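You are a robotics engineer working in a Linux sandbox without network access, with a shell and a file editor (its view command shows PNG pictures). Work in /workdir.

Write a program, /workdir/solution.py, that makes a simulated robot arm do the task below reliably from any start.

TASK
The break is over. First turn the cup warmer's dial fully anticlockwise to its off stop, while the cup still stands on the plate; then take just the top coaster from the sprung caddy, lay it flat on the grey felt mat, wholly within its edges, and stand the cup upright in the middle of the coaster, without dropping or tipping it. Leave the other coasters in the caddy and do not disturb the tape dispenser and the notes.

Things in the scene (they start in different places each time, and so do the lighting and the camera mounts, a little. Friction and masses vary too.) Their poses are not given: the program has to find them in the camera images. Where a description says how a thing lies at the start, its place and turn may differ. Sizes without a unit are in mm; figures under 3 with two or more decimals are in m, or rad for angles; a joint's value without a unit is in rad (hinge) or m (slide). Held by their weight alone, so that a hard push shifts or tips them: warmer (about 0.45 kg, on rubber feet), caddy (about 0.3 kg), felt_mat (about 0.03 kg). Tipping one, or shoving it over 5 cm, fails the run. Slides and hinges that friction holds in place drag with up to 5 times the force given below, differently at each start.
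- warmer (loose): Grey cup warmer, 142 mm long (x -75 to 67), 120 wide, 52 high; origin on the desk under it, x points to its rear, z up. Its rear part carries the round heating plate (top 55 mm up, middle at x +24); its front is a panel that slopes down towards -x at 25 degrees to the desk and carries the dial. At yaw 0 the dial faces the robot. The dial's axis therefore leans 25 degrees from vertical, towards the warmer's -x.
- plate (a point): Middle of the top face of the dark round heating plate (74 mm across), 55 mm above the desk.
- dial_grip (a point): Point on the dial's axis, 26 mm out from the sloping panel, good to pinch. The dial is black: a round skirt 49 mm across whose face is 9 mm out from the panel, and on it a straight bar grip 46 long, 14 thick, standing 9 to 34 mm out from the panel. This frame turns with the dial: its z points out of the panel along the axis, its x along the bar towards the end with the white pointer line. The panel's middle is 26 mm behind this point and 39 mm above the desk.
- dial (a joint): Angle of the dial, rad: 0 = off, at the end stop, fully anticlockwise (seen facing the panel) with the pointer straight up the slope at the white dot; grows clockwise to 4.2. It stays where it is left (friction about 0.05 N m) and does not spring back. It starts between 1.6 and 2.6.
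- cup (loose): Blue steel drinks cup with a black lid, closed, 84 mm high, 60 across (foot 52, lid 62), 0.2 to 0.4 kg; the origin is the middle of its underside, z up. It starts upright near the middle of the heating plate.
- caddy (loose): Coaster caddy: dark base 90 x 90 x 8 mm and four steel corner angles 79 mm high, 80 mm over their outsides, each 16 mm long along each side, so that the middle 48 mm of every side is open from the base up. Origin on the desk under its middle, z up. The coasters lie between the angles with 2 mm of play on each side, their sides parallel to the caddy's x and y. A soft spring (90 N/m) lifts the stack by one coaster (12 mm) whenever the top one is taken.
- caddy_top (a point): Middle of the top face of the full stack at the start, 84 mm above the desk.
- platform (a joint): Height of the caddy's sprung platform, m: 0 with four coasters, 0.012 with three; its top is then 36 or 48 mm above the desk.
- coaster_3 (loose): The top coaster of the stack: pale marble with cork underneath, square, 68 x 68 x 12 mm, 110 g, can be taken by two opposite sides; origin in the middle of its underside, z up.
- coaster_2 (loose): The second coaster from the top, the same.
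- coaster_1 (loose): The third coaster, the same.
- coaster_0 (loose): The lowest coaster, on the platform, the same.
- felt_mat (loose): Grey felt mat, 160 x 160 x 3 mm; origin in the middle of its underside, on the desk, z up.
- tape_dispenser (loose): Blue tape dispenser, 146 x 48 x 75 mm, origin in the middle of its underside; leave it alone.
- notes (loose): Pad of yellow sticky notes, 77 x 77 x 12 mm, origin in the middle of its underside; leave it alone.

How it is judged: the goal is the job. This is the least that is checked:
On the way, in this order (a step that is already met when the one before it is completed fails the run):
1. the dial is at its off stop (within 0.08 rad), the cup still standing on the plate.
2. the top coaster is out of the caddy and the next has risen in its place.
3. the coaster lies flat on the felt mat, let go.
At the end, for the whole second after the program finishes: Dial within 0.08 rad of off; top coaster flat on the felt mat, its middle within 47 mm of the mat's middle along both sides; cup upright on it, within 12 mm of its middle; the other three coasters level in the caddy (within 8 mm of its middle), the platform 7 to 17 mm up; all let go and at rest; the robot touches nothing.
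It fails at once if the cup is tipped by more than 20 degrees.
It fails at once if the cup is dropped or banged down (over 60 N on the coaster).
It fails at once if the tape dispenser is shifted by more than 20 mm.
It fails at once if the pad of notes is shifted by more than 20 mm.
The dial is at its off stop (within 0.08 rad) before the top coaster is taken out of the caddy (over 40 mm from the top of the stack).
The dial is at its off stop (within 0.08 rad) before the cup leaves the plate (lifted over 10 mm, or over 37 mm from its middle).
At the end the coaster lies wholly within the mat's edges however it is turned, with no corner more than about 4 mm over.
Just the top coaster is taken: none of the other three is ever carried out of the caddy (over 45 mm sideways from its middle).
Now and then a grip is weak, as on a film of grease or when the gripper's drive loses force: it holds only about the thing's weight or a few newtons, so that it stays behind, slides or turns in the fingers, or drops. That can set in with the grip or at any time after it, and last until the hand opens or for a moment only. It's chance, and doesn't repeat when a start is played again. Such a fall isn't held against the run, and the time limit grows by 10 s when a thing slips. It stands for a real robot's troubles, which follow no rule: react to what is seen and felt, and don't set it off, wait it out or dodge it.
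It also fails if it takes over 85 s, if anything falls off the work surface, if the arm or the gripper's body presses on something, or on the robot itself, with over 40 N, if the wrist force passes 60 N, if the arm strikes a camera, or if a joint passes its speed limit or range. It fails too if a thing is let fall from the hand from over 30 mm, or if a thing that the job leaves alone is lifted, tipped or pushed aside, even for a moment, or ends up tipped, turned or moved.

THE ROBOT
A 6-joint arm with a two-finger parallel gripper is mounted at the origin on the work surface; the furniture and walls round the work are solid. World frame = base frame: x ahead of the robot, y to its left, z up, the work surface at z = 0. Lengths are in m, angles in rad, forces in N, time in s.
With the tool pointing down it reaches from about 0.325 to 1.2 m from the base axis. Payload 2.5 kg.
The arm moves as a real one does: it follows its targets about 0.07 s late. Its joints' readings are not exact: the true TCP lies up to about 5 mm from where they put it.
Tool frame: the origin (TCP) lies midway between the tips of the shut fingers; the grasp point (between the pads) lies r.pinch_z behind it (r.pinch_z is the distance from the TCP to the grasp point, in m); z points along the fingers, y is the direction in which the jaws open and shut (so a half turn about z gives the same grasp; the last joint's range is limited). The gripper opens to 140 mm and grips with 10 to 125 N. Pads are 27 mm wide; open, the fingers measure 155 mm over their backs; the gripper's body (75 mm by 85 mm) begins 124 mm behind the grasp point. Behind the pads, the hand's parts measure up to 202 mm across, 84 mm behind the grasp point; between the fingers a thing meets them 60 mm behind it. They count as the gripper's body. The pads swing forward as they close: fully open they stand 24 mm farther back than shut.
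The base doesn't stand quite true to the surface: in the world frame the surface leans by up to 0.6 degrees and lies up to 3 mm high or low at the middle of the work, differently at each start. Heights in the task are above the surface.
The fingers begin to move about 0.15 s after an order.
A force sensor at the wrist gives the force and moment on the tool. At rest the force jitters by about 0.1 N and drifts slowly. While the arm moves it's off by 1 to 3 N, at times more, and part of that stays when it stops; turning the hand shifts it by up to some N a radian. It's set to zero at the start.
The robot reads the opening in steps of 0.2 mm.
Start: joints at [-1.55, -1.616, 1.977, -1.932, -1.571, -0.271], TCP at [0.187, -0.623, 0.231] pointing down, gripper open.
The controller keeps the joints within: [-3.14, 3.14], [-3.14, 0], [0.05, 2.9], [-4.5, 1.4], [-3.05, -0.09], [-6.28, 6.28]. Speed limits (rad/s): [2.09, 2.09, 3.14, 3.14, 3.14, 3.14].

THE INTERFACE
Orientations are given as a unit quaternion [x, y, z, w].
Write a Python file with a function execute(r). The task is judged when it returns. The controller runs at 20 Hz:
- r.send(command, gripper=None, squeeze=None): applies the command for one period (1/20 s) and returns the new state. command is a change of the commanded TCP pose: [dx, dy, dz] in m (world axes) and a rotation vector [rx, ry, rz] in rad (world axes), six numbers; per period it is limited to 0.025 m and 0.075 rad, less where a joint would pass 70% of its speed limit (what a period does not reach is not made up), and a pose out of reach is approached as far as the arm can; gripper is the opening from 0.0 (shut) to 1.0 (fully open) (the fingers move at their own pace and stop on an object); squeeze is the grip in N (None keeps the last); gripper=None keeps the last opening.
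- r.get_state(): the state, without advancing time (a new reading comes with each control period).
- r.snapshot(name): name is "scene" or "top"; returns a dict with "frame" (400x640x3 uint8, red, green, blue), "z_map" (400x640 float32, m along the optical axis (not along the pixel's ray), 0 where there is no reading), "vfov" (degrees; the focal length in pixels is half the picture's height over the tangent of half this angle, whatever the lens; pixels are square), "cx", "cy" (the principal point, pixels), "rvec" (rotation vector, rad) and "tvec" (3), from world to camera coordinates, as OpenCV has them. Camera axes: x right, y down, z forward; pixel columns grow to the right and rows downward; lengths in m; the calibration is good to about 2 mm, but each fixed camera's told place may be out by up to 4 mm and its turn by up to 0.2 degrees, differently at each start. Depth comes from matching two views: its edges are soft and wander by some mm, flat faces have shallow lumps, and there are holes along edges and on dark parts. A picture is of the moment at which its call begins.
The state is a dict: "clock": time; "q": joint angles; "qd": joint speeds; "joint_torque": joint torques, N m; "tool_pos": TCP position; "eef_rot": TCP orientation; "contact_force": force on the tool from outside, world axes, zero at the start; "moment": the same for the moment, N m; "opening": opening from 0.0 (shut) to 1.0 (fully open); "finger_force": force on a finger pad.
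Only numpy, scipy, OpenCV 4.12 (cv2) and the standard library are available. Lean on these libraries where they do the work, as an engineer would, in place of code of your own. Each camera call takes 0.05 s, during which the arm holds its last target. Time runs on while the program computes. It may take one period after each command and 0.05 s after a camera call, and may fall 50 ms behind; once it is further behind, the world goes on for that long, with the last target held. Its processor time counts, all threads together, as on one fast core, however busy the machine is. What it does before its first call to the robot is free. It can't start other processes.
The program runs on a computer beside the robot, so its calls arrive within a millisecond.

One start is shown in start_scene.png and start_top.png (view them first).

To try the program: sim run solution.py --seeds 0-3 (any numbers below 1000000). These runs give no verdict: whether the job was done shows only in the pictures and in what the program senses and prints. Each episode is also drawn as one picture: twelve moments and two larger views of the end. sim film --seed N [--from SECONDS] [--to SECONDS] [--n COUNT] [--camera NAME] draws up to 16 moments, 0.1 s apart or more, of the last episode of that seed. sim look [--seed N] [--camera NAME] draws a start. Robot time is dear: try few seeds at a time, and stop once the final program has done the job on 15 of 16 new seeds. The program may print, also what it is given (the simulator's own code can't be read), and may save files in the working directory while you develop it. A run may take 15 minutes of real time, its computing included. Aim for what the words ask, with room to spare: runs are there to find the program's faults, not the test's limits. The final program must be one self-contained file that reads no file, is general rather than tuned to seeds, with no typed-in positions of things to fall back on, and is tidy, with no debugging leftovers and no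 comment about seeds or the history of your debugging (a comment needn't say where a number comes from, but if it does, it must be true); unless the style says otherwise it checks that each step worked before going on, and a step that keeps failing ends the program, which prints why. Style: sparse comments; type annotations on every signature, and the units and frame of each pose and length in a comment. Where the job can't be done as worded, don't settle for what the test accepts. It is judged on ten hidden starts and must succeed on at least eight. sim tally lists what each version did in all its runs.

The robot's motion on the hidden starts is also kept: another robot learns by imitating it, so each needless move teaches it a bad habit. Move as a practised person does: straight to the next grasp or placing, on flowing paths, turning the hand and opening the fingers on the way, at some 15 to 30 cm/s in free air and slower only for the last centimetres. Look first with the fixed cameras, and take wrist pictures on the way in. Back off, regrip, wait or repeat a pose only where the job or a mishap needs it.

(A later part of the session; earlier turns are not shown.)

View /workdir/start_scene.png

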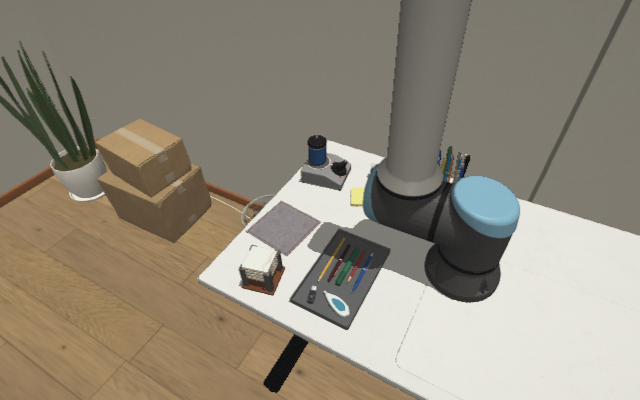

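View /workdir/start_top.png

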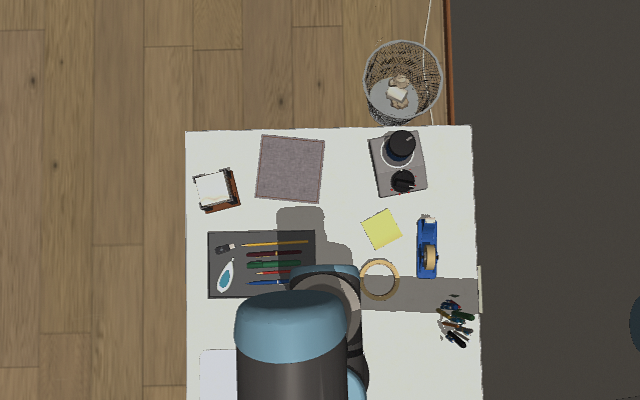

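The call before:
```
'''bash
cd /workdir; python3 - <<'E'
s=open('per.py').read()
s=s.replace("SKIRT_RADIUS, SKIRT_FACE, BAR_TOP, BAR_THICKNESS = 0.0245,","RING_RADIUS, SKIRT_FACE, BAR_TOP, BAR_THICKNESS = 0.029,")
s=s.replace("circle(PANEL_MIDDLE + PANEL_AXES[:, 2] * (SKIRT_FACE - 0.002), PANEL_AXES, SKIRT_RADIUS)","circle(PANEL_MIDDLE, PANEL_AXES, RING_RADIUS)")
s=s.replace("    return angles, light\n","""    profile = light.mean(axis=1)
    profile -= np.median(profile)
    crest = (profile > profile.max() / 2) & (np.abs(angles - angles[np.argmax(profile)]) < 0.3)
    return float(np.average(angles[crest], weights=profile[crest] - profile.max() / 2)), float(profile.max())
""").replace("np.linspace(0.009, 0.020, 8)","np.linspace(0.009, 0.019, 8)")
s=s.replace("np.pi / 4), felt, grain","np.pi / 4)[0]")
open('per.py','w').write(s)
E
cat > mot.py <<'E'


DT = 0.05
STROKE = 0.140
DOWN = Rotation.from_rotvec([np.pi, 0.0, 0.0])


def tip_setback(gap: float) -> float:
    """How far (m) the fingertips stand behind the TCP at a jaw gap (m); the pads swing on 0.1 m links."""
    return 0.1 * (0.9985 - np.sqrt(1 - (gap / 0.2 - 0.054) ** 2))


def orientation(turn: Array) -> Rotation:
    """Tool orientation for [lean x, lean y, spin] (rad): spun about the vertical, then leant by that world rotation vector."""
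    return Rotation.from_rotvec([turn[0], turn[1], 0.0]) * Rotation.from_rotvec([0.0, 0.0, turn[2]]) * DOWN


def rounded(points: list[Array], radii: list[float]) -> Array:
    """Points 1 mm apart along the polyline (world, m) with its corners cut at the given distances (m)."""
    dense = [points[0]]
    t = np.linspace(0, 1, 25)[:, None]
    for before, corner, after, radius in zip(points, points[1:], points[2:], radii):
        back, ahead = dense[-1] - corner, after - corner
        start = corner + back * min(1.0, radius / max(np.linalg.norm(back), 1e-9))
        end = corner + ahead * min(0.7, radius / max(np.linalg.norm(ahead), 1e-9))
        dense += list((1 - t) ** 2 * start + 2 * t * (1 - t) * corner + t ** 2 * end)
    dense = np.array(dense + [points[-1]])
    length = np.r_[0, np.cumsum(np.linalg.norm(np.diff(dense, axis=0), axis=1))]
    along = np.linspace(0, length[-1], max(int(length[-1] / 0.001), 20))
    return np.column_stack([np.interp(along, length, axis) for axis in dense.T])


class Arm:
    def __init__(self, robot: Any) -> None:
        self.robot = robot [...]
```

```text
seed 0: ran (23.3 s, 0.25 s of it while the program computed)
  peaks (forces smoothed over 0.04 s; joint_speed as a share of its limit): {'wrist_N': 49.66, 'joint_speed': 0.49}
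  printed:
    touch 0.011938352861039163 off [-0.003625 -0.000525  0.      ] ang 1.9134339450521287
    warmer moved [-0.00575 -0.0025   0.       0.     ] dial (-0.002589485535947904, 106.70343017578125)
    corr [0.00714627 0.00054902 0.0061137 ]
    coaster touch [-8.59525012e-05  2.38452401e-05  1.05704330e-03]
    cup touch [-6.16789777e-05  3.75669419e-05 -1.33514673e-03]
    log 0
seed 0 drawn, picture: /workdir/pics/film_13_0.png
1 run
 0.45 approach  187.1 -622.4  231.2 lag   0.5   0.6  -0.0 q6 -0.271 F  -0.2  -0.3   0.2 Ft   0.2   0.3  -0.2 Mt -0.066  0.027  0.006 gap 139.9 ff 0.0
 0.50 approach  187.7 -621.9  231.2 lag   1.8   1.8  -0.1 q6 -0.270 F  -0.8  -0.7   0.1 Ft   0.4   1.0  -0.1 Mt -0.125  0.060  0.001 gap 139.9 ff 0.0
 0.55 approach  189.3 -620.3  231.0 lag   3.3   3.3  -0.2 q6 -0.267 F  -1.0  -0.7  -0.7 Ft   0.4   1.2   0.7 Mt -0.167  0.085  0.003 gap 139.9 ff 0.0
 0.60 approach  192.0 -617.6  230.8 lag   4.8   4.8  -0.4 q6 -0.262 F  -1.5  -1.0  -0.4 Ft   0.6   1.7   0.4 Mt -0.170  0.100 -0.010 gap 130.0 ff 0.0
 0.65 approach  196.1 -613.5  230.5 lag   6.3   6.4  -0.5 q6 -0.256 F  -1.2  -0.1  -0.2 Ft  -0.3   1.2   0.2 Mt -0.160  0.079  0.017 gap 117.6 ff 0.0
 0.70 approach  201.3 -608.2  230.0 lag   7.7   8.0  -0.6 q6 -0.247 F  -1.7  -1.0  -0.2 Ft   0.5   1.9   0.2 Mt -0.155  0.093 -0.011 gap 105.2 ff 0.0
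 0.75 approach  207.8 -601.5  229.4 lag   9.0   9.6  -0.7 q6 -0.236 F  -2.3  -1.8   0.5 Ft   1.0   2.7  -0.5 Mt -0.150  0.107 -0.003 gap 92.7 ff 0.0
 0.80 approach  215.3 -593.6  228.8 lag  10.3  11.3  -0.9 q6 -0.223 F  -1.4  -0.7  -0.7 Ft   0.3   1.6   0.7 Mt -0.157  0.113 -0.012 gap 80.1 ff 0.0
 0.85 approach  223.8 -584.3  228.0 lag  11.0  12.5  -1.1 q6 -0.207 F  -0.3  -1.8   0.1 Ft   1.6   0.8  -0.1 Mt -0.089  0.078 -0.016 gap 67.7 ff 0.0
 0.90 approach  232.9 -574.1  227.1 lag  10.9  12.9  -1.2 q6 -0.191 F  -0.7  -1.0  -0.4 Ft   0.7   1.0   0.4 Mt  0.001  0.052  0.007 gap 55.1 ff 0.0
 0.95 approach  242.0 -563.4  226.2 lag  10.7  13.1  -1.2 q6 -0.174 F  -0.5  -1.0  -0.8 Ft   0.8   0.8   0.8 Mt  0.016  0.030  0.012 gap 42.7 ff 0.0
 1.00 approach  250.9 -552.6  225.2 lag  10.4  13.2  -1.3 q6 -0.156 F   0.4   0.1  -0.8 Ft   0.0  -0.4   0.8 Mt  0.037  0.024  0.017 gap 38.1 ff 0.0
 1.05 approach  259.5 -541.7  224.1 lag  10.1  13.4  -1.3 q6 -0.137 F   0.3   0.0   0.3 Ft   0.0  -0.3  -0.3 Mt  0.051  0.043 -0.009 gap 38.0 ff 0.0
 1.10 approach  268.0 -530.6  223.1 lag   9.8  13.6  -1.4 q6 -0.115 F   0.5  -0.2  -0.3 Ft   0.3  -0.4   0.3 Mt  0.028  0.033 -0.003 gap 38.0 ff 0.0
 1.15 approach  276.2 -519.3  221.9 lag   9.5  13.8  -1.5 q6 -0.089 F   1.0  -0.1  -0.0 Ft   0.3  -1.0   0.0 Mt  0.025  0.028 -0.008 gap 38.0 ff 0.0
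 1.20 approach  284.3 -507.9  220.7 lag   9.2  14.0  -1.5 q6 -0.060 F   1.4   0.8  -0.5 Ft  -0.5  -1.6   0.5 Mt  0.022  0.018 -0.002 gap 38.0 ff 0.0
 1.25 approach  292.0 -496.3  219.5 lag   8.9  14.2  -1.6 q6 -0.028 F   0.1  -0.1  -0.0 Ft   0.1  -0.1   0.0 Mt -0.004  0.010 -0.002 gap 38.0 ff 0.0
 1.30 approach  299.5 -484.6  218.3 lag   8.6  14.4  -1.6 q6 0.007 F  -0.8  -0.4  -0.3 Ft   0.3   0.9   0.3 Mt -0.033 -0.016 -0.004 gap 38.0 ff 0.0
 1.35 approach  306.8 -472.7  216.9 lag   8.3  14.5  -1.7 q6 0.045 F   0.0   0.9  -1.6 Ft  -0.9  -0.1   1.6 Mt -0.076 -0.002  0.011 gap 38.0 ff 0.0
 1.40 approach  313.8 -460.7  215.6 lag   8.0  14.7  -1.8 q6 0.084 F   0.6   1.3  -0.5 Ft  -1.2  -0.8   0.6 Mt -0.101 -0.041 -0.013 gap 38.0 ff 0.0
 1.45 approach  320.5 -448.5  214.2 lag   7.8  14.8  -1.8 q6 0.127 F   0.6  -1.5  -0.0 Ft   1.5  -0.4   0.1 Mt -0.128 -0.053 -0.009 gap 38.0 ff 0.0
 1.50 approach  327.0 -436.2  212.7 lag   7.5  15.0  -1.9 q6 0.170 F   1.2   0.8   0.0 Ft  -0.7  -1.2   0.1 Mt -0.166 -0.069 -0.002 gap 38.0 ff 0.0
 1.55 approach  333.3 -423.8  211.2 lag   7.1  15.1  -1.9 q6 0.216 F   0.6   0.5   0.5 Ft  -0.5  -0.7  -0.4 Mt -0.220 -0.069  0.008 gap 38.0 ff 0.0
 1.60 approach  339.2 -411.2  209.7 lag   6.8  15.3  -2.0 q6 0.263 F   1.0   0.7   0.6 Ft  -0.7  -1.1  -0.5 Mt -0.256 -0.059  0.003 gap 38.0 ff 0.0
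 1.65 approach  344.9 -398.6  208.1 lag   6.5  15.4  -2.0 q6 0.310 F   1.2   0.5   1.5 Ft  -0.5  -1.4  -1.3 Mt -0.317 -0.056 -0.004 gap 38.0 ff 0.0
 1.70 approach  350.3 -385.8  206.5 lag   6.1  15.6  -2.1 q6 0.359 F   1.1  -0.3   0.0 Ft   0.2  -1.1   0.2 Mt -0.358 -0.047 -0.015 gap 38.0 ff 0.0
 1.75 approach  355.4 -372.8  204.9 lag   5.8  15.7  -2.1 q6 0.408 F   1.1   0.4  -0.1 Ft  -0.6  -1.0   0.3 Mt -0.428 -0.049  0.003 gap 38.0 ff 0.0
 1.80 approach  360.3 -359.8  203.2 lag   5.5  15.8  -2.2 q6 0.457 F   0.3   0.2  -0.1 Ft  -0.2  -0.3   0.2 Mt -0.460 -0.030 -0.005 gap 38.0 ff 0.0
 1.85 approach  364.9 -346.7  201.4 lag   5.2  15.9  -2.2 q6 0.506 F   2.1  -0.8  -0.2 Ft   0.4  -2.1   0.8 Mt -0.485 -0.017  0.006 gap 38.0 ff 0.0
 1.90 approach  369.1 -333.5  199.6 lag   4.8  16.0  -2.3 q6 0.555 F   1.9  -0.9   0.4 Ft   0.4  -2.1   0.2 Mt -0.569 -0.006 -0.003 gap 38.0 ff 0.0
 1.95 approach  373.2 -320.2  197.8 lag   4.5  16.1  -2.3 q6 0.603 F   3.0  -0.8  -0.2 Ft  -0.1  -2.9   1.1 Mt -0.600  0.020 -0.001 gap 38.0 ff 0.0
 2.00 approach  376.8 -307.0  196.0 lag   3.9  15.3  -2.2 q6 0.650 F   1.6  -0.5   0.8 Ft  -0.0  -1.8  -0.2 Mt -0.668 -0.016 -0.002 gap 38.0 ff 0.0
 2.05 approach  380.1 -294.4  194.1 lag   3.4  13.5  -2.1 q6 0.694 F   2.8   0.5   0.5 Ft  -1.4  -2.5   0.4 Mt -0.756 -0.062 -0.010 gap 38.0 ff 0.0
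 2.10 approach  382.9 -283.1  192.3 lag   3.4  12.4  -2.6 q6 0.733 F   1.0  -0.1   1.6 Ft  -0.3  -1.5  -1.1 Mt -0.789  0.030 -0.001 gap 38.0 ff 0.0
 2.15 approach  385.8 -272.9  190.1 lag   3.5  11.3  -3.4 q6 0.769 F   0.6   0.4   0.4 Ft  -0.7  -0.5  -0.2 Mt -0.797  0.055  0.002 gap 38.0 ff 0.0
 2.20 approach  388.7 -263.6  187.3 lag   3.7  10.4  -4.2 q6 0.803 F   0.2  -0.8   1.2 Ft   0.6  -0.9  -0.9 Mt -0.823  0.106 -0.010 gap 38.0 ff 0.0
 2.25 approach  391.8 -255.1  183.8 lag   4.0   9.6  -5.2 q6 0.836 F   1.8  -0.6   1.9 Ft  -0.4  -2.4  -1.1 Mt -0.823  0.134  0.000 gap 38.0 ff 0.0
 2.30 approach  395.2 -247.3  179.5 lag   4.2   8.7  -6.2 q6 0.869 F   1.3   0.4   1.9 Ft  -1.1  -1.6  -1.3 Mt -0.850  0.136 -0.007 gap 38.0 ff 0.0
 2.35 approach  398.8 -240.3  174.5 lag   4.4   7.6  -6.9 q6 0.901 F   1.6  -0.4   0.7 Ft  -0.4  -1.7  -0.0 Mt -0.863  0.173 -0.007 gap 38.0 ff 0.0
 2.40 approach  402.5 -234.1  168.7 lag   4.6   6.5  -7.7 q6 0.931 F   1.5  -0.7   0.5 Ft  -0.2  -1.7   0.2 Mt -0.873  0.183 -0.001 gap 38.0 ff 0.0
 2.45 approach  406.4 -228.9  162.3 lag   4.9   5.5  -8.7 q6 0.961 F   1.3   0.2   0.9 Ft  -0.9  -1.3  -0.4 Mt -0.872  0.195 -0.005 gap 38.0 ff 0.0
 2.50 approach  410.5 -224.6  155.2 lag   5.0   4.4  -9.4 q6 0.989 F   1.1  -0.7   0.8 Ft  -0.1  -1.5  -0.3 Mt -0.885  0.218  0.003 gap 38.0 ff 0.0
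 2.55 approach  414.8 -221.1  147.4 lag   5.2   3.3 -10.1 q6 1.015 F   1.4  -0.6   1.1 Ft  -0.3  -1.8  -0.4 Mt -0.889  0.224 -0.008 gap 38.0 ff 0.0
 2.60 approach  419.1 -218.6  139.1 lag   5.3   2.2 -10.8 q6 1.040 F   1.1  -1.4   1.0 Ft   0.4  -2.0  -0.3 Mt -0.898  0.232 -0.016 gap 38.0 ff 0.0
 2.65 approach  423.6 -216.9  130.1 lag   5.6   1.2 -11.7 q6 1.062 F   1.9  -0.7   1.4 Ft  -0.6  -2.3  -0.4 Mt -0.907  0.256 -0.009 gap 38.0 ff 0.0
 2.70 approach  428.3 -216.1  120.5 lag   5.8   0.2 -12.6 q6 1.082 F   1.4   0.2   0.4 Ft  -0.9  -1.1   0.2 Mt -0.926  0.259 -0.005 gap 38.0 ff 0.0
 2.75 approach  433.3 -216.2  110.1 lag   6.0  -0.8 -13.6 q6 1.099 F   2.1   0.4   0.2 Ft  -1.4  -1.4   0.7 Mt -0.914  0.262 -0.009 gap 38.0 ff 0.0
 2.80 approach  438.3 -217.0   99.1 lag   5.9  -1.2 -13.4 q6 1.114 F   2.7  -1.0  -0.4 Ft  -0.5  -2.4   1.5 Mt -0.874  0.308 -0.001 gap 38.0 ff 0.0
 2.85 approach  443.1 -218.0   88.3 lag   5.2  -1.2 -11.8 q6 1.127 F   2.4  -2.1   0.7 Ft   0.4  -3.2   0.6 Mt -0.880  0.312 -0.008 gap 38.0 ff 0.0
 2.90 approach  447.4 -218.9   78.6 lag   4.5  -1.1  -9.8 q6 1.138 F   2.6  -1.9   0.1 Ft   0.2  -3.0   1.1 Mt -0.873  0.328 -0.004 gap 38.0 ff 0.0
 2.95 approach  451.0 -219.8   70.5 lag   3.6  -1.0  -7.8 q6 1.147 F   2.6  -1.1   0.1 Ft  -0.4  -2.6   1.1 Mt -0.891  0.324 -0.001 gap 38.0 ff 0.0
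 3.00 approach  453.8 -220.4   64.0 lag   2.8  -0.8  -5.7 q6 1.154 F   1.7  -2.5   0.1 Ft   1.2  -2.6   0.9 Mt -0.897  0.325 -0.015 gap 38.0 ff 0.0
 3.05 approach  455.9 -220.9   59.1 lag   2.0  -0.7  -3.7 q6 1.159 F   2.1  -1.8   0.3 Ft   0.4  -2.7   0.8 Mt -0.862  0.314 -0.012 gap 38.0 ff 0.0
 3.10 approach  457.4 -221.2   55.8 lag   1.2  -0.5  -1.8 q6 1.163 F   2.5  -0.7   0.0 Ft  -0.7  -2.3   1.1 Mt -0.871  0.325 -0.032 gap 38.0 ff 0.0
 3.15 touch     458.2 -221.4   54.0 lag   0.6  -0.3  -0.6 q6 1.165 F   2.1  -1.4  -0.2 Ft   0.1  -2.2   1.2 Mt -0.890  0.334 -0.008 gap 38.0 ff 0.0
 3.20 touch     458.6 -221.6   53.2 lag   0.4  -0.3  -0.3 q6 1.165 F   1.6  -1.5   0.7 Ft   0.3  -2.3   0.2 Mt -0.887  0.333 -0.007 gap 38.0 ff 0.0
 3.25 touch     459.0 -221.7   52.8 lag   0.3  -0.2  -0.4 q6 1.166 F   1.8  -1.4   1.0 Ft   0.1  -2.5  -0.0 Mt -0.868  0.335 -0.026 gap 38.0 ff 0.0
 3.30 touch     459.2 -221.8   52.3 lag   0.3  -0.1  -0.5 q6 1.167 F   1.7  -1.3   0.8 Ft   0.1  -2.3   0.1 Mt -0.878  0.334 -0.015 gap 38.0 ff 0.0
 3.35 touch     459.5 -221.9   51.8 lag   0.3  -0.1  -0.6 q6 1.167 F   1.6  -1.5   1.1 Ft   0.2  -2.4  -0.2 Mt -0.864  0.322 -0.011 gap 38.0 ff 0.0
 3.40 touch     459.7 -222.0   51.3 lag   0.3  -0.1  -0.6 q6 1.168 F   1.6  -1.4   1.0 Ft   0.2  -2.3  -0.1 Mt -0.875  0.335 -0.011 gap 38.0 ff 0.0
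 3.45 touch     460.0 -222.1   50.8 lag   0.3  -0.1  -0.6 q6 1.168 F   1.5  -1.2   1.0 Ft   0.1  -2.2  -0.1 Mt -0.875  0.326  0.002 gap 38.0 ff 0.0
 3.50 touch     460.2 -222.1   50.3 lag   0.3  -0.1  -0.6 q6 1.169 F   1.8  -1.0   0.7 Ft  -0.2  -2.1   0.2 Mt -0.886  0.352 -0.005 gap 38.0 ff 0.0
 3.55 touch     460.5 -222.2   49.7 lag   0.3  -0.1  -0.7 q6 1.169 F   1.8  -1.3   0.7 Ft   0.1  -2.3   0.2 Mt -0.864  0.317 -0.000 gap 38.0 ff 0.0
 3.60 touch     460.7 -222.3   49.2 lag   0.3  -0.1  -0.7 q6 1.170 F   1.4  -1.0   0.5 Ft   0.1  -1.8   0.2 Mt -0.877  0.327 -0.001 gap 38.0 ff 0.0
 3.65 touch     461.0 -222.3   48.6 lag   0.3  -0.1  -0.7 q6 1.171 F   1.5  -1.2   0.6 Ft   0.1  -2.1   0.2 Mt -0.874  0.329 -0.019 gap 38.0 ff 0.0
 3.70 touch     461.2 -222.4   48.1 lag   0.3  -0.1  -0.7 q6 1.171 F   1.6  -1.3   0.8 Ft   0.1  -2.2   0.0 Mt -0.871  0.341 -0.003 gap 38.0 ff 0.0
 3.75 touch     461.5 -222.5   47.6 lag   0.3  -0.0  -0.7 q6 1.172 F  -4.4   1.9  10.3 Ft  -0.8   0.2 -11.3 Mt -1.660  0.003 -0.025 gap 38.0 ff 5.9
 3.80 touch     461.9 -222.8   47.6 lag  -0.3   0.3  -0.1 q6 1.172 F  -4.3   2.6  13.8 Ft  -1.9  -0.9 -14.6 Mt -1.437 -0.461 -0.054 gap 38.0 ff 7.5
 3.85 touch     461.7 -222.7   47.8 lag  -0.9   0.4   1.2 q6 1.172 F   2.5  -1.5   1.4 Ft  -0.2  -3.2  -0.1 Mt -0.667  0.247 -0.011 gap 38.0 ff 0.4
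 3.90 touch     460.9 -222.4   48.8 lag  -0.8   0.2   1.9 q6 1.170 F   1.9  -1.5  -0.0 Ft   0.3  -2.2   0.9 Mt -0.893  0.339 -0.009 gap 38.0 ff 0.0
 3.95 touch     460.3 -222.1   50.1 lag  -0.4   0.1   1.1 q6 1.169 F   1.5  -0.9   1.0 Ft  -0.2  -2.0  -0.2 Mt -0.899  0.336 -0.016 gap 38.0 ff 0.0
 4.00 touch     460.0 -222.1   51.0 lag  -0.1   0.0   0.2 q6 1.168 F   1.2  -0.9   1.1 Ft  -0.0  -1.8  -0.4 Mt -0.864  0.338 -0.007 gap 38.0 ff 0.0
 4.05 touch     459.9 -222.1   51.3 lag  -0.1   0.1  -0.1 q6 1.168 F   1.7  -1.1   0.9 Ft  -0.0  -2.2   0.0 Mt -0.870  0.331 -0.006 gap 38.0 ff 0.0
 4.10 touch     459.9 -222.1   51.3 lag  -0.0   0.1  -0.1 q6 1.168 F   1.7  -1.2   0.8 Ft   0.0  -2.2   0.1 Mt -0.866  0.332 -0.007 gap 38.0 ff 0.0
 4.15 close     459.9 -222.1   51.3 lag  -0.0   0.0  -0.1 q6 1.168 F   1.6  -0.9   0.8 Ft  -0.1  -2.0   0.0 Mt -0.864  0.319 -0.017 gap 38.0 ff 0.0
 4.20 close     459.8 -222.1   51.2 lag  -0.0   0.0  -0.0 q6 1.168 F   1.7  -1.1   0.9 Ft  -0.1  -2.2   0.0 Mt -0.877  0.337 -0.019 gap 38.0 ff 0.0
 4.25 close     459.8 -222.1   51.2 lag  -0.0   0.0  -0.0 q6 1.168 F   1.8  -1.0   0.8 Ft  -0.2  -2.2   0.1 Mt -0.899  0.333 -0.010 gap 38.0 ff 0.0
 4.30 close     459.8 -222.1   51.2 lag  -0.0   0.0  -0.0 q6 1.168 F   1.7  -1.0   0.9 Ft  -0.2  -2.2   0.0 Mt -0.884  0.330 -0.006 gap 36.1 ff 0.0
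 4.35 close     459.8 -222.1   51.2 lag   0.0   0.0  -0.0 q6 1.168 F   1.8  -1.2   0.9 Ft  -0.1  -2.3   0.1 Mt -0.888  0.327 -0.002 gap 34.1 ff 0.0
 4.40 close     459.8 -222.1   51.2 lag  -0.0   0.0  -0.0 q6 1.168 F   1.6  -1.0   0.9 Ft  -0.1  -2.1  -0.0 Mt -0.882  0.316 -0.012 gap 32.1 ff 0.0
 4.45 close     459.8 -222.1   51.2 lag  -0.0   0.0  -0.0 q6 1.168 F   1.8  -1.0   0.8 Ft  -0.2  -2.2   0.1 Mt -0.875  0.326 -0.008 gap 30.1 ff 0.0
 4.50 close     459.8 -222.1   51.2 lag  -0.0   0.0  -0.0 q6 1.168 F   1.9  -1.1   0.8 Ft  -0.2  -2.3   0.1 Mt -0.877  0.321 -0.004 gap 28.1 ff 0.0
 4.55 close     459.8 -222.1   51.2 lag  -0.0   0.0  -0.0 q6 1.168 F   1.8  -1.0   0.9 Ft  -0.2  -2.2   0.1 Mt -0.882  0.318 -0.007 gap 26.0 ff 0.0
 4.60 close     459.8 -222.1   51.2 lag  -0.0  -0.0  -0.0 q6 1.168 F   1.8  -1.0   0.7 Ft  -0.2  -2.2   0.2 Mt -0.876  0.327 -0.005 gap 24.0 ff 0.0
 4.65 close     460.0 -222.2   51.3 lag  -0.1   0.1  -0.1 q6 1.168 F   4.6  -2.4   0.2 Ft  -0.5  -4.8   2.0 Mt -0.057  0.247  0.035 gap 22.2 ff 1.1
 4.70 close     460.2 -222.4   51.7 lag  -0.4   0.4  -0.5 q6 1.168 F   5.0  -2.2   3.1 Ft  -1.2  -6.2  -0.5 Mt  0.448 -0.082 -0.000 gap 20.2 ff 1.9
 4.75 close     460.4 -222.7   52.0 lag  -0.6   0.6  -0.8 q6 1.168 F   5.7  -2.6   6.0 Ft  -1.6  -8.1  -2.8 Mt  1.055 -0.312  0.041 gap 18.1 ff 2.7
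 4.80 close     460.7 -222.9   52.3 lag  -0.8   0.9  -1.1 q6 1.168 F   6.4  -2.7   8.3 Ft  -2.3  -9.6  -4.6 Mt  1.679 -0.505  0.030 gap 16.1 ff 3.6
 4.85 close     460.9 -223.2   52.6 lag  -1.0   1.1  -1.4 q6 1.168 F   7.3  -3.3  10.9 Ft  -2.6 -11.5  -6.5 Mt  2.301 -0.682  0.066 gap 14.3 ff 4.5
 4.90 close     460.9 -223.3   52.8 lag  -1.1   1.2  -1.6 q6 1.168 F   5.5  -1.8  14.0 Ft  -3.3 -10.7 -10.2 Mt  2.045 -0.829  0.142 gap 12.9 ff 24.1
 4.95 close     460.9 -223.3   52.8 lag  -1.1   1.2  -1.6 q6 1.168 F   4.5  -1.3  15.3 Ft  -3.4 -10.2 -11.9 Mt  1.879 -0.879  0.131 gap 12.6 ff 31.1
 5.00 close     460.9 -223.3   52.8 lag  -1.1   1.2  -1.6 q6 1.168 F   4.5  -1.5  15.2 Ft  -3.3 -10.3 -11.7 Mt  1.928 -0.847  0.139 gap 12.6 ff 31.0
 5.05 close     460.9 -223.3   52.8 lag  -1.1   1.2  -1.6 q6 1.168 F   4.5  -1.6  15.1 Ft  -3.1 -10.3 -11.6 Mt  1.937 -0.836  0.156 gap 12.6 ff 31.0
 5.10 close     460.9 -223.3   52.8 lag  -1.1   1.2  -1.6 q6 1.168 F   4.7  -1.6  14.9 Ft  -3.2 -10.4 -11.4 Mt  1.953 -0.835  0.152 gap 12.6 ff 31.0
 5.15 close     460.9 -223.3   52.8 lag  -1.1   1.2  -1.6 q6 1.168 F   4.6  -1.6  14.9 Ft  -3.2 -10.3 -11.5 Mt  1.956 -0.820  0.142 gap 12.6 ff 31.0
 5.20 close     460.9 -223.3   52.8 lag  -1.1   1.2  -1.6 q6 1.168 F   4.6  -1.6  14.8 Ft  -3.2 -10.2 -11.3 Mt  1.953 -0.834  0.163 gap 12.6 ff 31.0
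 5.25 turn      460.9 -223.3   52.8 lag  -1.1   1.2  -1.6 q6 1.167 F   4.8  -2.2  14.9 Ft  -2.7 -10.7 -11.3 Mt  2.004 -0.827  0.142 gap 12.6 ff 31.0
< truncated lines 109-123 >
...gap 12.6 ff 31.3
 6.05 turn      461.9 -223.8   53.9 lag  -2.1   1.8  -2.6 q6 0.417 F  11.8   1.3  22.2 Ft   4.1 -19.5 -15.3 Mt  5.988  0.822  0.209 gap 12.6 ff 31.4
 6.10 turn      462.0 -223.8   53.9 lag  -2.1   1.8  -2.7 q6 0.357 F  12.2   2.6  23.5 Ft   4.4 -20.5 -16.5 Mt  6.246  0.997  0.228 gap 12.6 ff 31.5
 6.15 turn      462.1 -223.8   54.0 lag  -2.2   1.8  -2.8 q6 0.297 F  11.8   3.0  24.6 Ft   5.3 -20.4 -17.7 Mt  6.528  1.226  0.203 gap 12.6 ff 31.6
 6.20 turn      462.1 -223.8   54.1 lag  -2.3   1.8  -2.9 q6 0.237 F  12.0   3.6  25.8 Ft   6.3 -20.8 -18.7 Mt  6.774  1.451  0.207 gap 12.6 ff 31.7
 6.25 turn      462.2 -223.8   54.1 lag  -2.4   1.8  -2.9 q6 0.177 F  11.6   4.3  26.8 Ft   7.1 -20.7 -19.8 Mt  7.019  1.703  0.215 gap 12.6 ff 31.8
 6.30 turn      462.3 -223.8   54.2 lag  -2.4   1.8  -3.0 q6 0.117 F  11.5   4.7  27.9 Ft   8.2 -20.7 -20.9 Mt  7.262  1.969  0.216 gap 12.6 ff 31.9
 6.35 turn      462.4 -223.8   54.3 lag  -2.5   1.8  -3.1 q6 0.057 F  11.9   6.2  29.6 Ft   8.9 -21.8 -22.4 Mt  7.481  2.275  0.228 gap 12.6 ff 32.0
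 6.40 turn      462.4 -223.8   54.3 lag  -2.6   1.7  -3.1 q6 -0.003 F  11.9   7.4  29.7 Ft   9.2 -21.9 -22.6 Mt  7.685  2.568  0.219 gap 12.6 ff 32.1
 6.45 turn      462.5 -223.8   54.4 lag  -2.6   1.7  -3.2 q6 -0.063 F  11.9   8.7  31.3 Ft  10.0 -22.6 -24.2 Mt  7.876  2.880  0.226 gap 12.6 ff 32.2
 6.50 turn      462.6 -223.8   54.4 lag  -2.7   1.7  -3.2 q6 -0.123 F  10.8   9.2  32.5 Ft  10.8 -21.8 -25.8 Mt  8.033  3.206  0.237 gap 12.6 ff 32.4
 6.55 turn      462.6 -223.7   54.5 lag  -2.8   1.7  -3.3 q6 -0.183 F  10.5   9.6  33.9 Ft  12.1 -21.5 -27.3 Mt  8.189  3.558  0.217 gap 12.6 ff 32.5
 6.60 turn      462.7 -223.7   54.5 lag  -2.8   1.6  -3.3 q6 -0.243 F  11.5   8.0  30.7 Ft  13.8 -19.5 -23.8 Mt  7.304  4.098  0.214 gap 12.6 ff 32.2
 6.65 turn      462.7 -223.7   54.5 lag  -2.8   1.6  -3.3 q6 -0.303 F  12.9  11.7  34.6 Ft  15.3 -23.1 -27.1 Mt  8.401  4.503  0.223 gap 12.6 ff 32.6
 6.70 turn      462.7 -223.7   54.5 lag  -2.9   1.6  -3.3 q6 -0.363 F  12.0  12.1  37.1 Ft  16.7 -22.3 -29.7 Mt  8.097  4.763  0.216 gap 12.6 ff 32.7
 6.75 turn      462.7 -223.6   54.5 lag  -2.9   1.6  -3.3 q6 -0.423 F  10.7  10.9  35.9 Ft  17.2 -19.5 -29.1 Mt  7.418  5.304  0.193 gap 12.6 ff 32.7
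 6.80 turn      462.8 -223.6   54.5 lag  -2.9   1.5  -3.3 q6 -0.482 F  10.8  14.6  37.9 Ft  17.6 -22.0 -31.2 Mt  8.466  5.665  0.198 gap 12.6 ff 33.0
 6.85 turn      462.8 -223.6   54.6 lag  -2.9   1.5  -3.4 q6 -0.533 F  10.5  14.8  39.8 Ft  19.1 -21.2 -33.1 Mt  8.041  5.831  0.209 gap 12.6 ff 33.1
 6.90 turn      462.8 -223.5   54.6 lag  -3.0   1.4  -3.4 q6 -0.575 F   9.2  16.6  41.8 Ft  19.1 -21.8 -35.6 Mt  8.466  6.161  0.200 gap 12.6 ff 33.3
 6.95 turn      462.8 -223.5   54.6 lag  -2.9   1.5  -3.3 q6 -0.609 F   9.4  14.8  39.1 Ft  19.5 -19.3 -33.0 Mt  7.518  6.408  0.189 gap 12.6 ff 33.1
 7.00 turn      462.8 -223.5   54.5 lag  -3.0   1.4  -3.3 q6 -0.636 F   9.3  16.2  40.1 Ft  19.9 -20.2 -34.0 Mt  7.763  6.545  0.193 gap 12.6 ff 33.3
 7.05 turn      462.8 -223.4   54.5 lag  -3.0   1.4  -3.3 q6 -0.658 F   9.2  16.5  41.2 Ft  20.5 -20.0 -35.1 Mt  7.937  6.701  0.180 gap 12.6 ff 33.4
 7.10 turn      462.8 -223.4   54.5 lag  -3.0   1.3  -3.3 q6 -0.676 F   9.0  17.9  41.8 Ft  20.6 -21.0 -35.9 Mt  8.068  6.822  0.194 gap 12.6 ff 33.4
 7.15 turn      462.9 -223.3   54.5 lag  -3.0   1.3  -3.3 q6 -0.690 F   8.9  18.4  42.3 Ft  20.9 -21.1 -36.4 Mt  8.151  6.921  0.199 gap 12.6 ff 33.5
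 7.20 turn      462.8 -223.4   54.6 lag  -3.0   1.4  -3.3 q6 -0.701 F   8.2  16.4  40.8 Ft  20.4 -18.7 -35.1 Mt  7.362  6.834  0.182 gap 12.6 ff 33.4
 7.25 turn      462.8 -223.4   54.5 lag  -3.0   1.4  -3.3 q6 -0.711 F   8.1  16.9  41.0 Ft  20.4 -19.0 -35.4 Mt  7.491  6.917  0.187 gap 12.6 ff 33.5
 7.30 turn      462.8 -223.4   54.5 lag  -3.0   1.3  -3.3 q6 -0.721 F   8.0  17.2  41.8 Ft  20.8 -19.1 -36.2 Mt  7.585  6.983  0.190 gap 12.6 ff 33.5
 7.35 turn      462.8 -223.4   54.5 lag  -3.0   1.3  -3.3 q6 -0.731 F   8.2  17.8  42.7 Ft  21.4 -19.4 -36.9 Mt  7.663  7.054  0.187 gap 12.6 ff 33.6
 7.40 turn      462.8 -223.3   54.5 lag  -3.0   1.3  -3.3 q6 -0.741 F   7.7  18.2  43.1 Ft  21.3 -19.5 -37.6 Mt  7.749  7.130  0.191 gap 12.6 ff 33.6
 7.45 turn      462.9 -223.3   54.5 lag  -3.0   1.3  -3.3 q6 -0.751 F   7.6  18.8  43.2 Ft  21.3 -19.9 -37.8 Mt  7.819  7.204  0.209 gap 12.6 ff 33.7
 7.50 turn      462.9 -223.3   54.5 lag  -3.0   1.2  -3.3 q6 -0.761 F   7.5  19.0  43.7 Ft  21.6 -19.8 -38.3 Mt  7.909  7.274  0.194 gap 12.6 ff 33.7
 7.55 turn      462.9 -223.3   54.5 lag  -3.0   1.2  -3.3 q6 -0.771 F   7.6  18.9  43.3 Ft  21.8 -19.5 -37.9 Mt  7.680  7.243  0.371 gap 12.6 ff 34.1
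 7.60 turn      462.8 -223.4   54.5 lag  -3.0   1.3  -3.3 q6 -0.781 F   7.2  15.3  40.7 Ft  21.1 -15.7 -35.4 Mt  6.386  7.072  0.509 gap 12.6 ff 34.6
 7.65 turn      462.8 -223.5   54.5 lag  -2.9   1.4  -3.3 q6 -0.791 F   7.5  15.7  41.1 Ft  21.6 -16.0 -35.6 Mt  6.504  7.295  0.672 gap 12.6 ff 36.1
 7.70 turn      462.7 -223.6   54.6 lag  -2.9   1.5  -3.4 q6 -0.801 F   6.6  12.1  38.9 Ft  20.6 -12.1 -33.6 Mt  5.008  6.976  0.754 gap 12.6 ff 37.2
 7.75 turn      462.6 -223.7   54.6 lag  -2.8   1.7  -3.4 q6 -0.811 F   6.1  10.9  38.5 Ft  20.3 -10.6 -33.4 Mt  4.504  6.937  0.848 gap 12.6 ff 38.8
 7.80 turn      462.6 -223.8   54.6 lag  -2.8   1.8  -3.4 q6 -0.821 F   6.1  10.0  38.2 Ft  20.4  -9.5 -33.0 Mt  4.053  6.822  0.960 gap 12.6 ff 40.7
 7.85 turn      462.6 -223.9   54.6 lag  -2.7   1.9  -3.4 q6 -0.831 F   5.5   8.4  37.8 Ft  20.0  -7.6 -32.8 Mt  3.523  6.672  1.062 gap 12.6 ff 42.6
 7.90 turn      462.5 -224.1   54.6 lag  -2.7   2.0  -3.4 q6 -0.841 F   4.5   7.3  37.4 Ft  19.2  -6.2 -32.7 Mt  2.897  6.497  1.169 gap 12.6 ff 44.6
 7.95 turn      462.5 -224.2   54.6 lag  -2.6   2.1  -3.4 q6 -0.849 F   3.8   5.4  36.7 Ft  18.5  -4.2 -32.1 Mt  2.312  6.290  1.228 gap 12.6 ff 46.1
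 8.00 turn      462.4 -224.3   54.6 lag  -2.6   2.2  -3.4 q6 -0.852 F   3.7   4.9  36.3 Ft  18.2  -3.5 -31.8 Mt  2.144  6.233  1.253 gap 12.6 ff 46.5
 8.05 turn      462.4 -224.3   54.6 lag  -2.6   2.2  -3.4 q6 -0.853 F   3.8   5.1  36.1 Ft  18.3  -3.8 -31.6 Mt  2.163  6.222  1.250 gap 12.6 ff 46.6
 8.10 turn      462.4 -224.3   54.6 lag  -2.6   2.2  -3.4 q6 -0.853 F   4.0   5.2  36.4 Ft  18.5  -3.9 -31.8 Mt  2.184  6.250  1.264 gap 12.6 ff 46.6
 8.15 open      462.4 -224.3   54.6 lag  -2.6   2.2  -3.4 q6 -0.853 F   3.8   5.2  36.4 Ft  18.4  -3.8 -31.9 Mt  2.196  6.247  1.266 gap 12.6 ff 46.6
 8.20 open      462.4 -224.3   54.6 lag  -2.6   2.2  -3.4 q6 -0.853 F   3.9   5.0  36.3 Ft  18.5  -3.7 -31.7 Mt  2.186  6.236  1.251 gap 12.6 ff 46.6
 8.25 open      462.4 -224.3   54.6 lag  -2.6   2.2  -3.4 q6 -0.853 F   3.8   5.0  36.6 Ft  18.5  -3.6 -32.0 Mt  2.194  6.242  1.261 gap 12.6 ff 46.6
 8.30 open      461.2 -223.5   53.2 lag  -1.4   1.5  -2.0 q6 -0.853 F  -2.5  -1.0  -1.8 Ft  -2.9   1.3   0.7 Mt  0.125 -1.246 -0.015 gap 22.5 ff 0.0
 8.35 open      460.1 -222.4   51.7 lag  -0.3   0.4  -0.5 q6 -0.853 F  -3.0  -1.3  -1.1 Ft  -3.0   1.6  -0.1 Mt  0.120 -1.165 -0.019 gap 34.9 ff 0.0
 8.40 open      459.9 -222.1   51.3 lag  -0.1   0.1  -0.1 q6 -0.853 F  -2.4  -1.2  -1.0 Ft  -2.5   1.5   0.0 Mt  0.084 -1.110 -0.003 gap 39.8 ff 0.0
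 8.45 open      459.9 -222.1   51.2 lag  -0.0   0.0  -0.0 q6 -0.853 F  -2.4  -1.0  -0.8 Ft  -2.4   1.3  -0.1 Mt  0.083 -1.086 -0.014 gap 40.0 ff 0.0
 8.50 tocaddy   459.8 -222.0   51.3 lag  -0.3   0.0   0.7 q6 -0.854 F  -2.1  -1.0  -1.4 Ft  -2.3   1.3   0.5 Mt  0.069 -1.086 -0.019 gap 40.0 ff 0.0
 8.55 tocaddy   459.4 -221.9   52.0 lag  -0.9   0.2   2.3 q6 -0.854 F  -2.0  -1.3  -1.9 Ft  -2.5   1.5   1.0 Mt  0.083 -1.081 -0.015 gap 40.0 ff 0.0
 8.60 tocaddy   458.4 -221.6   53.9 lag  -1.7   0.3   4.2 q6 -0.857 F  -1.8  -1.6  -2.3 Ft  -2.4   1.7   1.5 Mt  0.074 -1.089 -0.009 gap 40.0 ff 0.0
 8.65 tocaddy   456.8 -221.2   57.3 lag  -2.5   0.5   6.2 q6 -0.860 F  -2.0  -2.5  -2.8 Ft  -2.7   2.7   2.0 Mt  0.077 -1.093 -0.014 gap 40.0 ff 0.0
 8.70 tocaddy   454.5 -220.6   62.3 lag  -3.4   0.7   8.1 q6 -0.866 F  -2.0  -1.9  -1.8 Ft  -2.4   2.1   1.0 Mt  0.063 -1.089 -0.014 gap 40.0 ff 0.0
 8.75 tocaddy   451.6 -219.9   68.8 lag  -4.2   0.9   9.9 q6 -0.873 F  -1.1  -1.0  -1.8 Ft  -1.6   1.0   1.3 Mt  0.069 -1.091 -0.032 gap 40.0 ff 0.0
 8.80 tocaddy   447.9 -219.0   76.9 lag  -5.0   1.2  11.8 q6 -0.882 F  -1.4  -1.0  -2.6 Ft  -2.3   1.0   1.9 Mt  0.080 -1.100 -0.034 gap 40.0 ff 0.0
 8.85 tocaddy   443.6 -217.9   86.5 lag  -5.5   1.8  13.0 q6 -0.892 F  -3.3  -0.9  -2.9 Ft  -4.0   1.2   1.3 Mt  0.035 -1.110 -0.033 gap 40.0 ff 0.0
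 8.90 tocaddy   439.2 -216.3   96.8 lag  -5.1   2.8  12.4 q6 -0.903 F  -2.6  -2.4  -1.2 Ft  -2.6   2.7   0.3 Mt -0.008 -1.109 -0.017 gap 40.0 ff 0.0
 8.95 tocaddy   435.1 -214.1  106.9 lag  -4.3   3.8  10.7 q6 -0.911 F  -4.5  -2.5  -0.9 Ft  -4.2   3.1  -0.8 Mt -0.024 -1.111 -0.028 gap 40.0 ff 0.0
 9.00 tocaddy   431.6 -211.0  116.0 lag  -3.9   5.1  10.0 q6 -0.916 F  -2.9  -2.6   0.1 Ft  -2.3   3.0  -1.0 Mt -0.041 -1.089 -0.028 gap 40.0 ff 0.0
 9.05 tocaddy   428.5 -206.9  124.3 lag  -3.2   6.1   9.1 q6 -0.918 F  -3.7  -2.6  -0.1 Ft  -3.1   3.0  -1.1 Mt -0.032 -1.089 -0.026 gap 49.9 ff 0.0
 9.10 tocaddy   426.0 -201.9  132.0 lag  -2.4   7.1   7.8 q6 -0.916 F  -3.6  -1.9  -0.3 Ft  -3.1   2.3  -1.0 Mt -0.017 -1.070 -0.015 gap 62.3 ff 0.0
 9.15 tocaddy   424.2 -196.3  138.6 lag  -1.7   7.8   6.5 q6 -0.911 F  -2.4  -1.5   0.2 Ft  -1.9   1.9  -1.0 Mt  0.008 -1.031 -0.018 gap 74.9 ff 0.0
 9.20 tocaddy   422.9 -189.9  144.3 lag  -1.0   9.1   5.7 q6 -0.902 F  -2.8  -2.6  -0.9 Ft  -2.6   2.9   0.0 Mt -0.025 -1.059 -0.031 gap 87.4 ff 0.0
 9.25 tocaddy   422.2 -182.5  149.1 lag  -0.3  10.1   4.7 q6 -0.889 F  -2.8  -1.8  -0.2 Ft  -2.5   2.1  -0.7 Mt -0.002 -1.020 -0.042 gap 89.9 ff 0.0
 9.30 tocaddy   422.1 -174.2  153.2 lag   0.4  11.1   3.7 q6 -0.872 F  -3.2  -2.1  -1.0 Ft  -3.1   2.5  -0.1 Mt -0.016 -1.019 -0.020 gap 90.0 ff 0.0
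 9.35 tocaddy   422.6 -165.2  156.4 lag   1.1  11.6   2.6 q6 -0.850 F  -2.4  -1.5  -0.5 Ft  -2.3   1.8  -0.3 Mt  0.022 -0.982 -0.012 gap 90.0 ff 0.0
 9.40 tocaddy   423.6 -155.6  158.7 lag   1.8  12.7   1.7 q6 -0.826 F  -4.0  -1.9   0.7 Ft  -3.3   2.4  -1.9 Mt -0.014 -0.987 -0.025 gap 90.0 ff 0.0
 9.45 tocaddy   425.3 -145.1  160.2 lag   2.5  14.0   0.8 q6 -0.796 F  -2.9  -1.8   0.5 Ft  -2.4   2.1  -1.3 Mt -0.024 -0.995 -0.021 gap 90.0 ff 0.0
 9.50 tocaddy   427.5 -133.5  161.0 lag   3.2  15.6   0.2 q6 -0.762 F  -3.9  -1.9  -0.2 Ft  -3.6   2.3  -1.0 Mt -0.041 -0.970 -0.029 gap 90.0 ff 0.0
 9.55 tocaddy   430.2 -120.7  161.2 lag   3.4  16.2   0.1 q6 -0.723 F  -2.3  -1.5  -1.5 Ft  -2.5   1.6   0.8 Mt  0.033 -0.920 -0.019 gap 90.0 ff 0.0
 9.60 tocaddy   433.0 -107.3  161.4 lag   3.5  16.3   0.1 q6 -0.682 F  -1.0  -2.2   1.0 Ft  -0.5   2.3  -1.1 Mt  0.073 -0.853 -0.016 gap 90.0 ff 0.0
 9.65 tocaddy   436.0  -93.8  161.5 lag   3.5  16.3   0.1 q6 -0.642 F  -1.5  -2.2  -0.4 Ft  -1.4   2.3   0.1 Mt  0.066 -0.817 -0.013 gap 90.0 ff 0.0
 9.70 tocaddy   438.9  -80.3  161.7 lag   3.5  16.2   0.2 q6 -0.601 F  -2.4  -0.8  -0.9 Ft  -2.5   0.9   0.2 Mt  0.069 -0.769 -0.037 gap 90.0 ff 0.0
 9.75 tocaddy   441.8  -66.8  161.9 lag   3.5  16.2   0.2 q6 -0.562 F  -2.7  -1.8  -0.6 Ft  -2.7   2.0  -0.0 Mt  0.057 -0.729 -0.026 gap 90.0 ff 0.0
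 9.80 tocaddy   444.8  -53.4  162.1 lag   3.5  16.1   0.1 q6 -0.523 F  -2.8  -1.0  -0.2 Ft  -2.7   1.2  -0.4 Mt  0.091 -0.700 -0.028 gap 90.0 ff 0.0
 9.85 tocaddy   447.7  -39.9  162.2 lag   3.5  16.1   0.1 q6 -0.486 F  -3.0  -1.3   0.1 Ft  -2.8   1.5  -0.7 Mt  0.079 -0.660 -0.033 gap 90.0 ff 0.0
 9.90 tocaddy   450.7  -26.5  162.4 lag   3.5  16.1   0.1 q6 -0.449 F  -3.8  -0.5  -1.2 Ft  -4.0   0.6   0.4 Mt  0.055 -0.616 -0.024 gap 90.0 ff 0.0
 9.95 tocaddy   453.6  -13.1  162.6 lag   3.5  16.1   0.1 q6 -0.414 F  -3.3  -0.6  -1.1 Ft  -3.4   0.7   0.5 Mt  0.065 -0.563 -0.034 gap 90.0 ff 0.0
10.00 tocaddy   456.5    0.4  162.8 lag   3.4  16.2   0.1 q6 -0.380 F  -2.7   0.1  -1.1 Ft  -2.9  -0.1   0.6 Mt  0.041 -0.526 -0.029 gap 90.0 ff 0.0
10.05 tocaddy   459.5   13.8  163.0 lag   3.4  16.2   0.1 q6 -0.348 F  -2.9  -0.0  -0.9 Ft  -3.0   0.1   0.5 Mt  0.056 -0.457 -0.024 gap 90.0 ff 0.0
10.10 tocaddy   462.4   27.2  163.1 lag   3.4  16.2   0.1 q6 -0.317 F  -1.9  -1.4  -0.5 Ft  -1.9   1.4   0.3 Mt  0.049 -0.438 -0.014 gap 90.0 ff 0.0
10.15 tocaddy   465.4   40.7  163.3 lag   3.4  16.2   0.1 q6 -0.286 F  -2.8   0.1  -1.4 Ft  -2.9  -0.1   1.0 Mt  0.033 -0.400 -0.034 gap 90.0 ff 0.0
10.20 tocaddy   468.3   54.1  163.5 lag   3.4  16.2   0.1 q6 -0.257 F  -3.2  -0.3  -0.9 Ft  -3.3   0.3   0.6 Mt  0.037 -0.369 -0.037 gap 90.0 ff 0.0
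10.25 tocaddy   471.2   67.5  163.7 lag   3.4  16.2   0.1 q6 -0.229 F  -4.5  -0.9  -0.1 Ft  -4.5   0.9  -0.3 Mt  0.018 -0.324 -0.008 gap 90.0 ff 0.0
10.30 tocaddy   474.2   81.0  163.8 lag   3.4  16.2   0.1 q6 -0.202 F  -2.7  -2.1   0.4 Ft  -2.6   2.1  -0.6 Mt  0.025 -0.279 -0.015 gap 90.0 ff 0.0
10.35 tocaddy   477.1   94.4  164.0 lag   3.4  16.2   0.1 q6 -0.176 F  -2.7  -2.6  -1.0 Ft  -2.8   2.6   0.8 Mt  0.004 -0.237 -0.034 gap 90.0 ff 0.0
10.40 tocaddy   480.0  107.8  164.2 lag   3.4  16.2   0.1 q6 -0.151 F  -3.5  -0.9   0.4 Ft  -3.4   0.8  -0.6 Mt  0.006 -0.232 -0.013 gap 90.0 ff 0.0
10.45 tocaddy   483.0  121.3  164.3 lag   3.4  16.2   0.1 q6 -0.126 F  -3.1  -0.6  -0.7 Ft  -3.2   0.5   0.5 Mt  0.006 -0.202 -0.029 gap 90.0 ff 0.0
10.50 tocaddy   485.9  134.7  164.5 lag   3.4  16.2   0.1 q6 -0.102 F  -2.4  -2.1   1.1 Ft  -2.4   2.0  -1.2 Mt -0.020 -0.158 -0.022 gap 90.0 ff 0.0
10.55 tocaddy   488.8  148.1  164.7 lag   3.3  15.9   0.1 q6 -0.078 F  -2.0  -1.6   0.7 Ft  -2.0   1.6  -0.7 Mt  0.005 -0.137 -0.028 gap 90.0 ff 0.0
10.60 tocaddy   491.7  161.0  164.8 lag   3.0  14.5  -0.6 q6 -0.055 F  -1.8  -1.4   0.6 Ft  -1.9   1.4  -0.6 Mt  0.075 -0.094 -0.024 gap 90.0 ff 0.0
10.65 tocaddy   494.4  172.9  164.3 lag   2.4  12.6  -2.1 q6 -0.034 F  -1.8  -1.3   1.7 Ft  -1.8   1.3  -1.7 Mt  0.088 -0.045 -0.034 gap 90.0 ff 0.0
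10.70 tocaddy   496.7  183.2  162.6 lag   1.9  10.6  -3.7 q6 -0.015 F  -1.3  -1.2   2.2 Ft  -1.4   1.1  -2.2 Mt  0.125 -0.042 -0.030 gap 90.0 ff 0.0
10.75 tocaddy   498.6  191.9  159.6 lag   1.5   8.8  -5.5 q6 0.000 F  -2.7  -1.6   2.0 Ft  -2.8   1.5  -2.1 Mt  0.096 -0.059 -0.029 gap 90.0 ff 0.0
10.80 tocaddy   500.2  199.2  155.2 lag   1.1   6.8  -7.4 q6 0.013 F  -3.5  -1.7   1.4 Ft  -3.6   1.5  -1.4 Mt  0.120 -0.054 -0.022 gap 90.0 ff 0.0
10.85 tocaddy   501.4  204.7  149.2 lag   0.6   4.6  -9.0 q6 0.023 F  -3.0  -1.2   0.3 Ft  -3.0   1.1  -0.3 Mt  0.142 -0.031 -0.024 gap 90.0 ff 0.0
10.90 tocaddy   502.2  208.5  141.9 lag   0.2   2.5 -10.3 q6 0.030 F  -1.8  -0.9   0.8 Ft  -1.8   0.8  -0.8 Mt  0.139 -0.054 -0.016 gap 90.0 ff 0.0
10.95 tocaddy   502.5  210.5  133.6 lag  -0.1   0.7  -9.6 q6 0.034 F  -1.8  -1.1  -0.3 Ft  -1.8   1.1   0.3 Mt  0.102 -0.059 -0.025 gap 90.0 ff 0.0
11.00 tocaddy   502.4  211.1  125.7 lag   0.0   0.0  -7.7 q6 0.035 F  -2.6  -1.3  -1.5 Ft  -2.7   1.2   1.5 Mt  0.013 -0.102 -0.019 gap 90.0 ff 0.0
film_13_0.png
look_2.png
part_0_0.png
```

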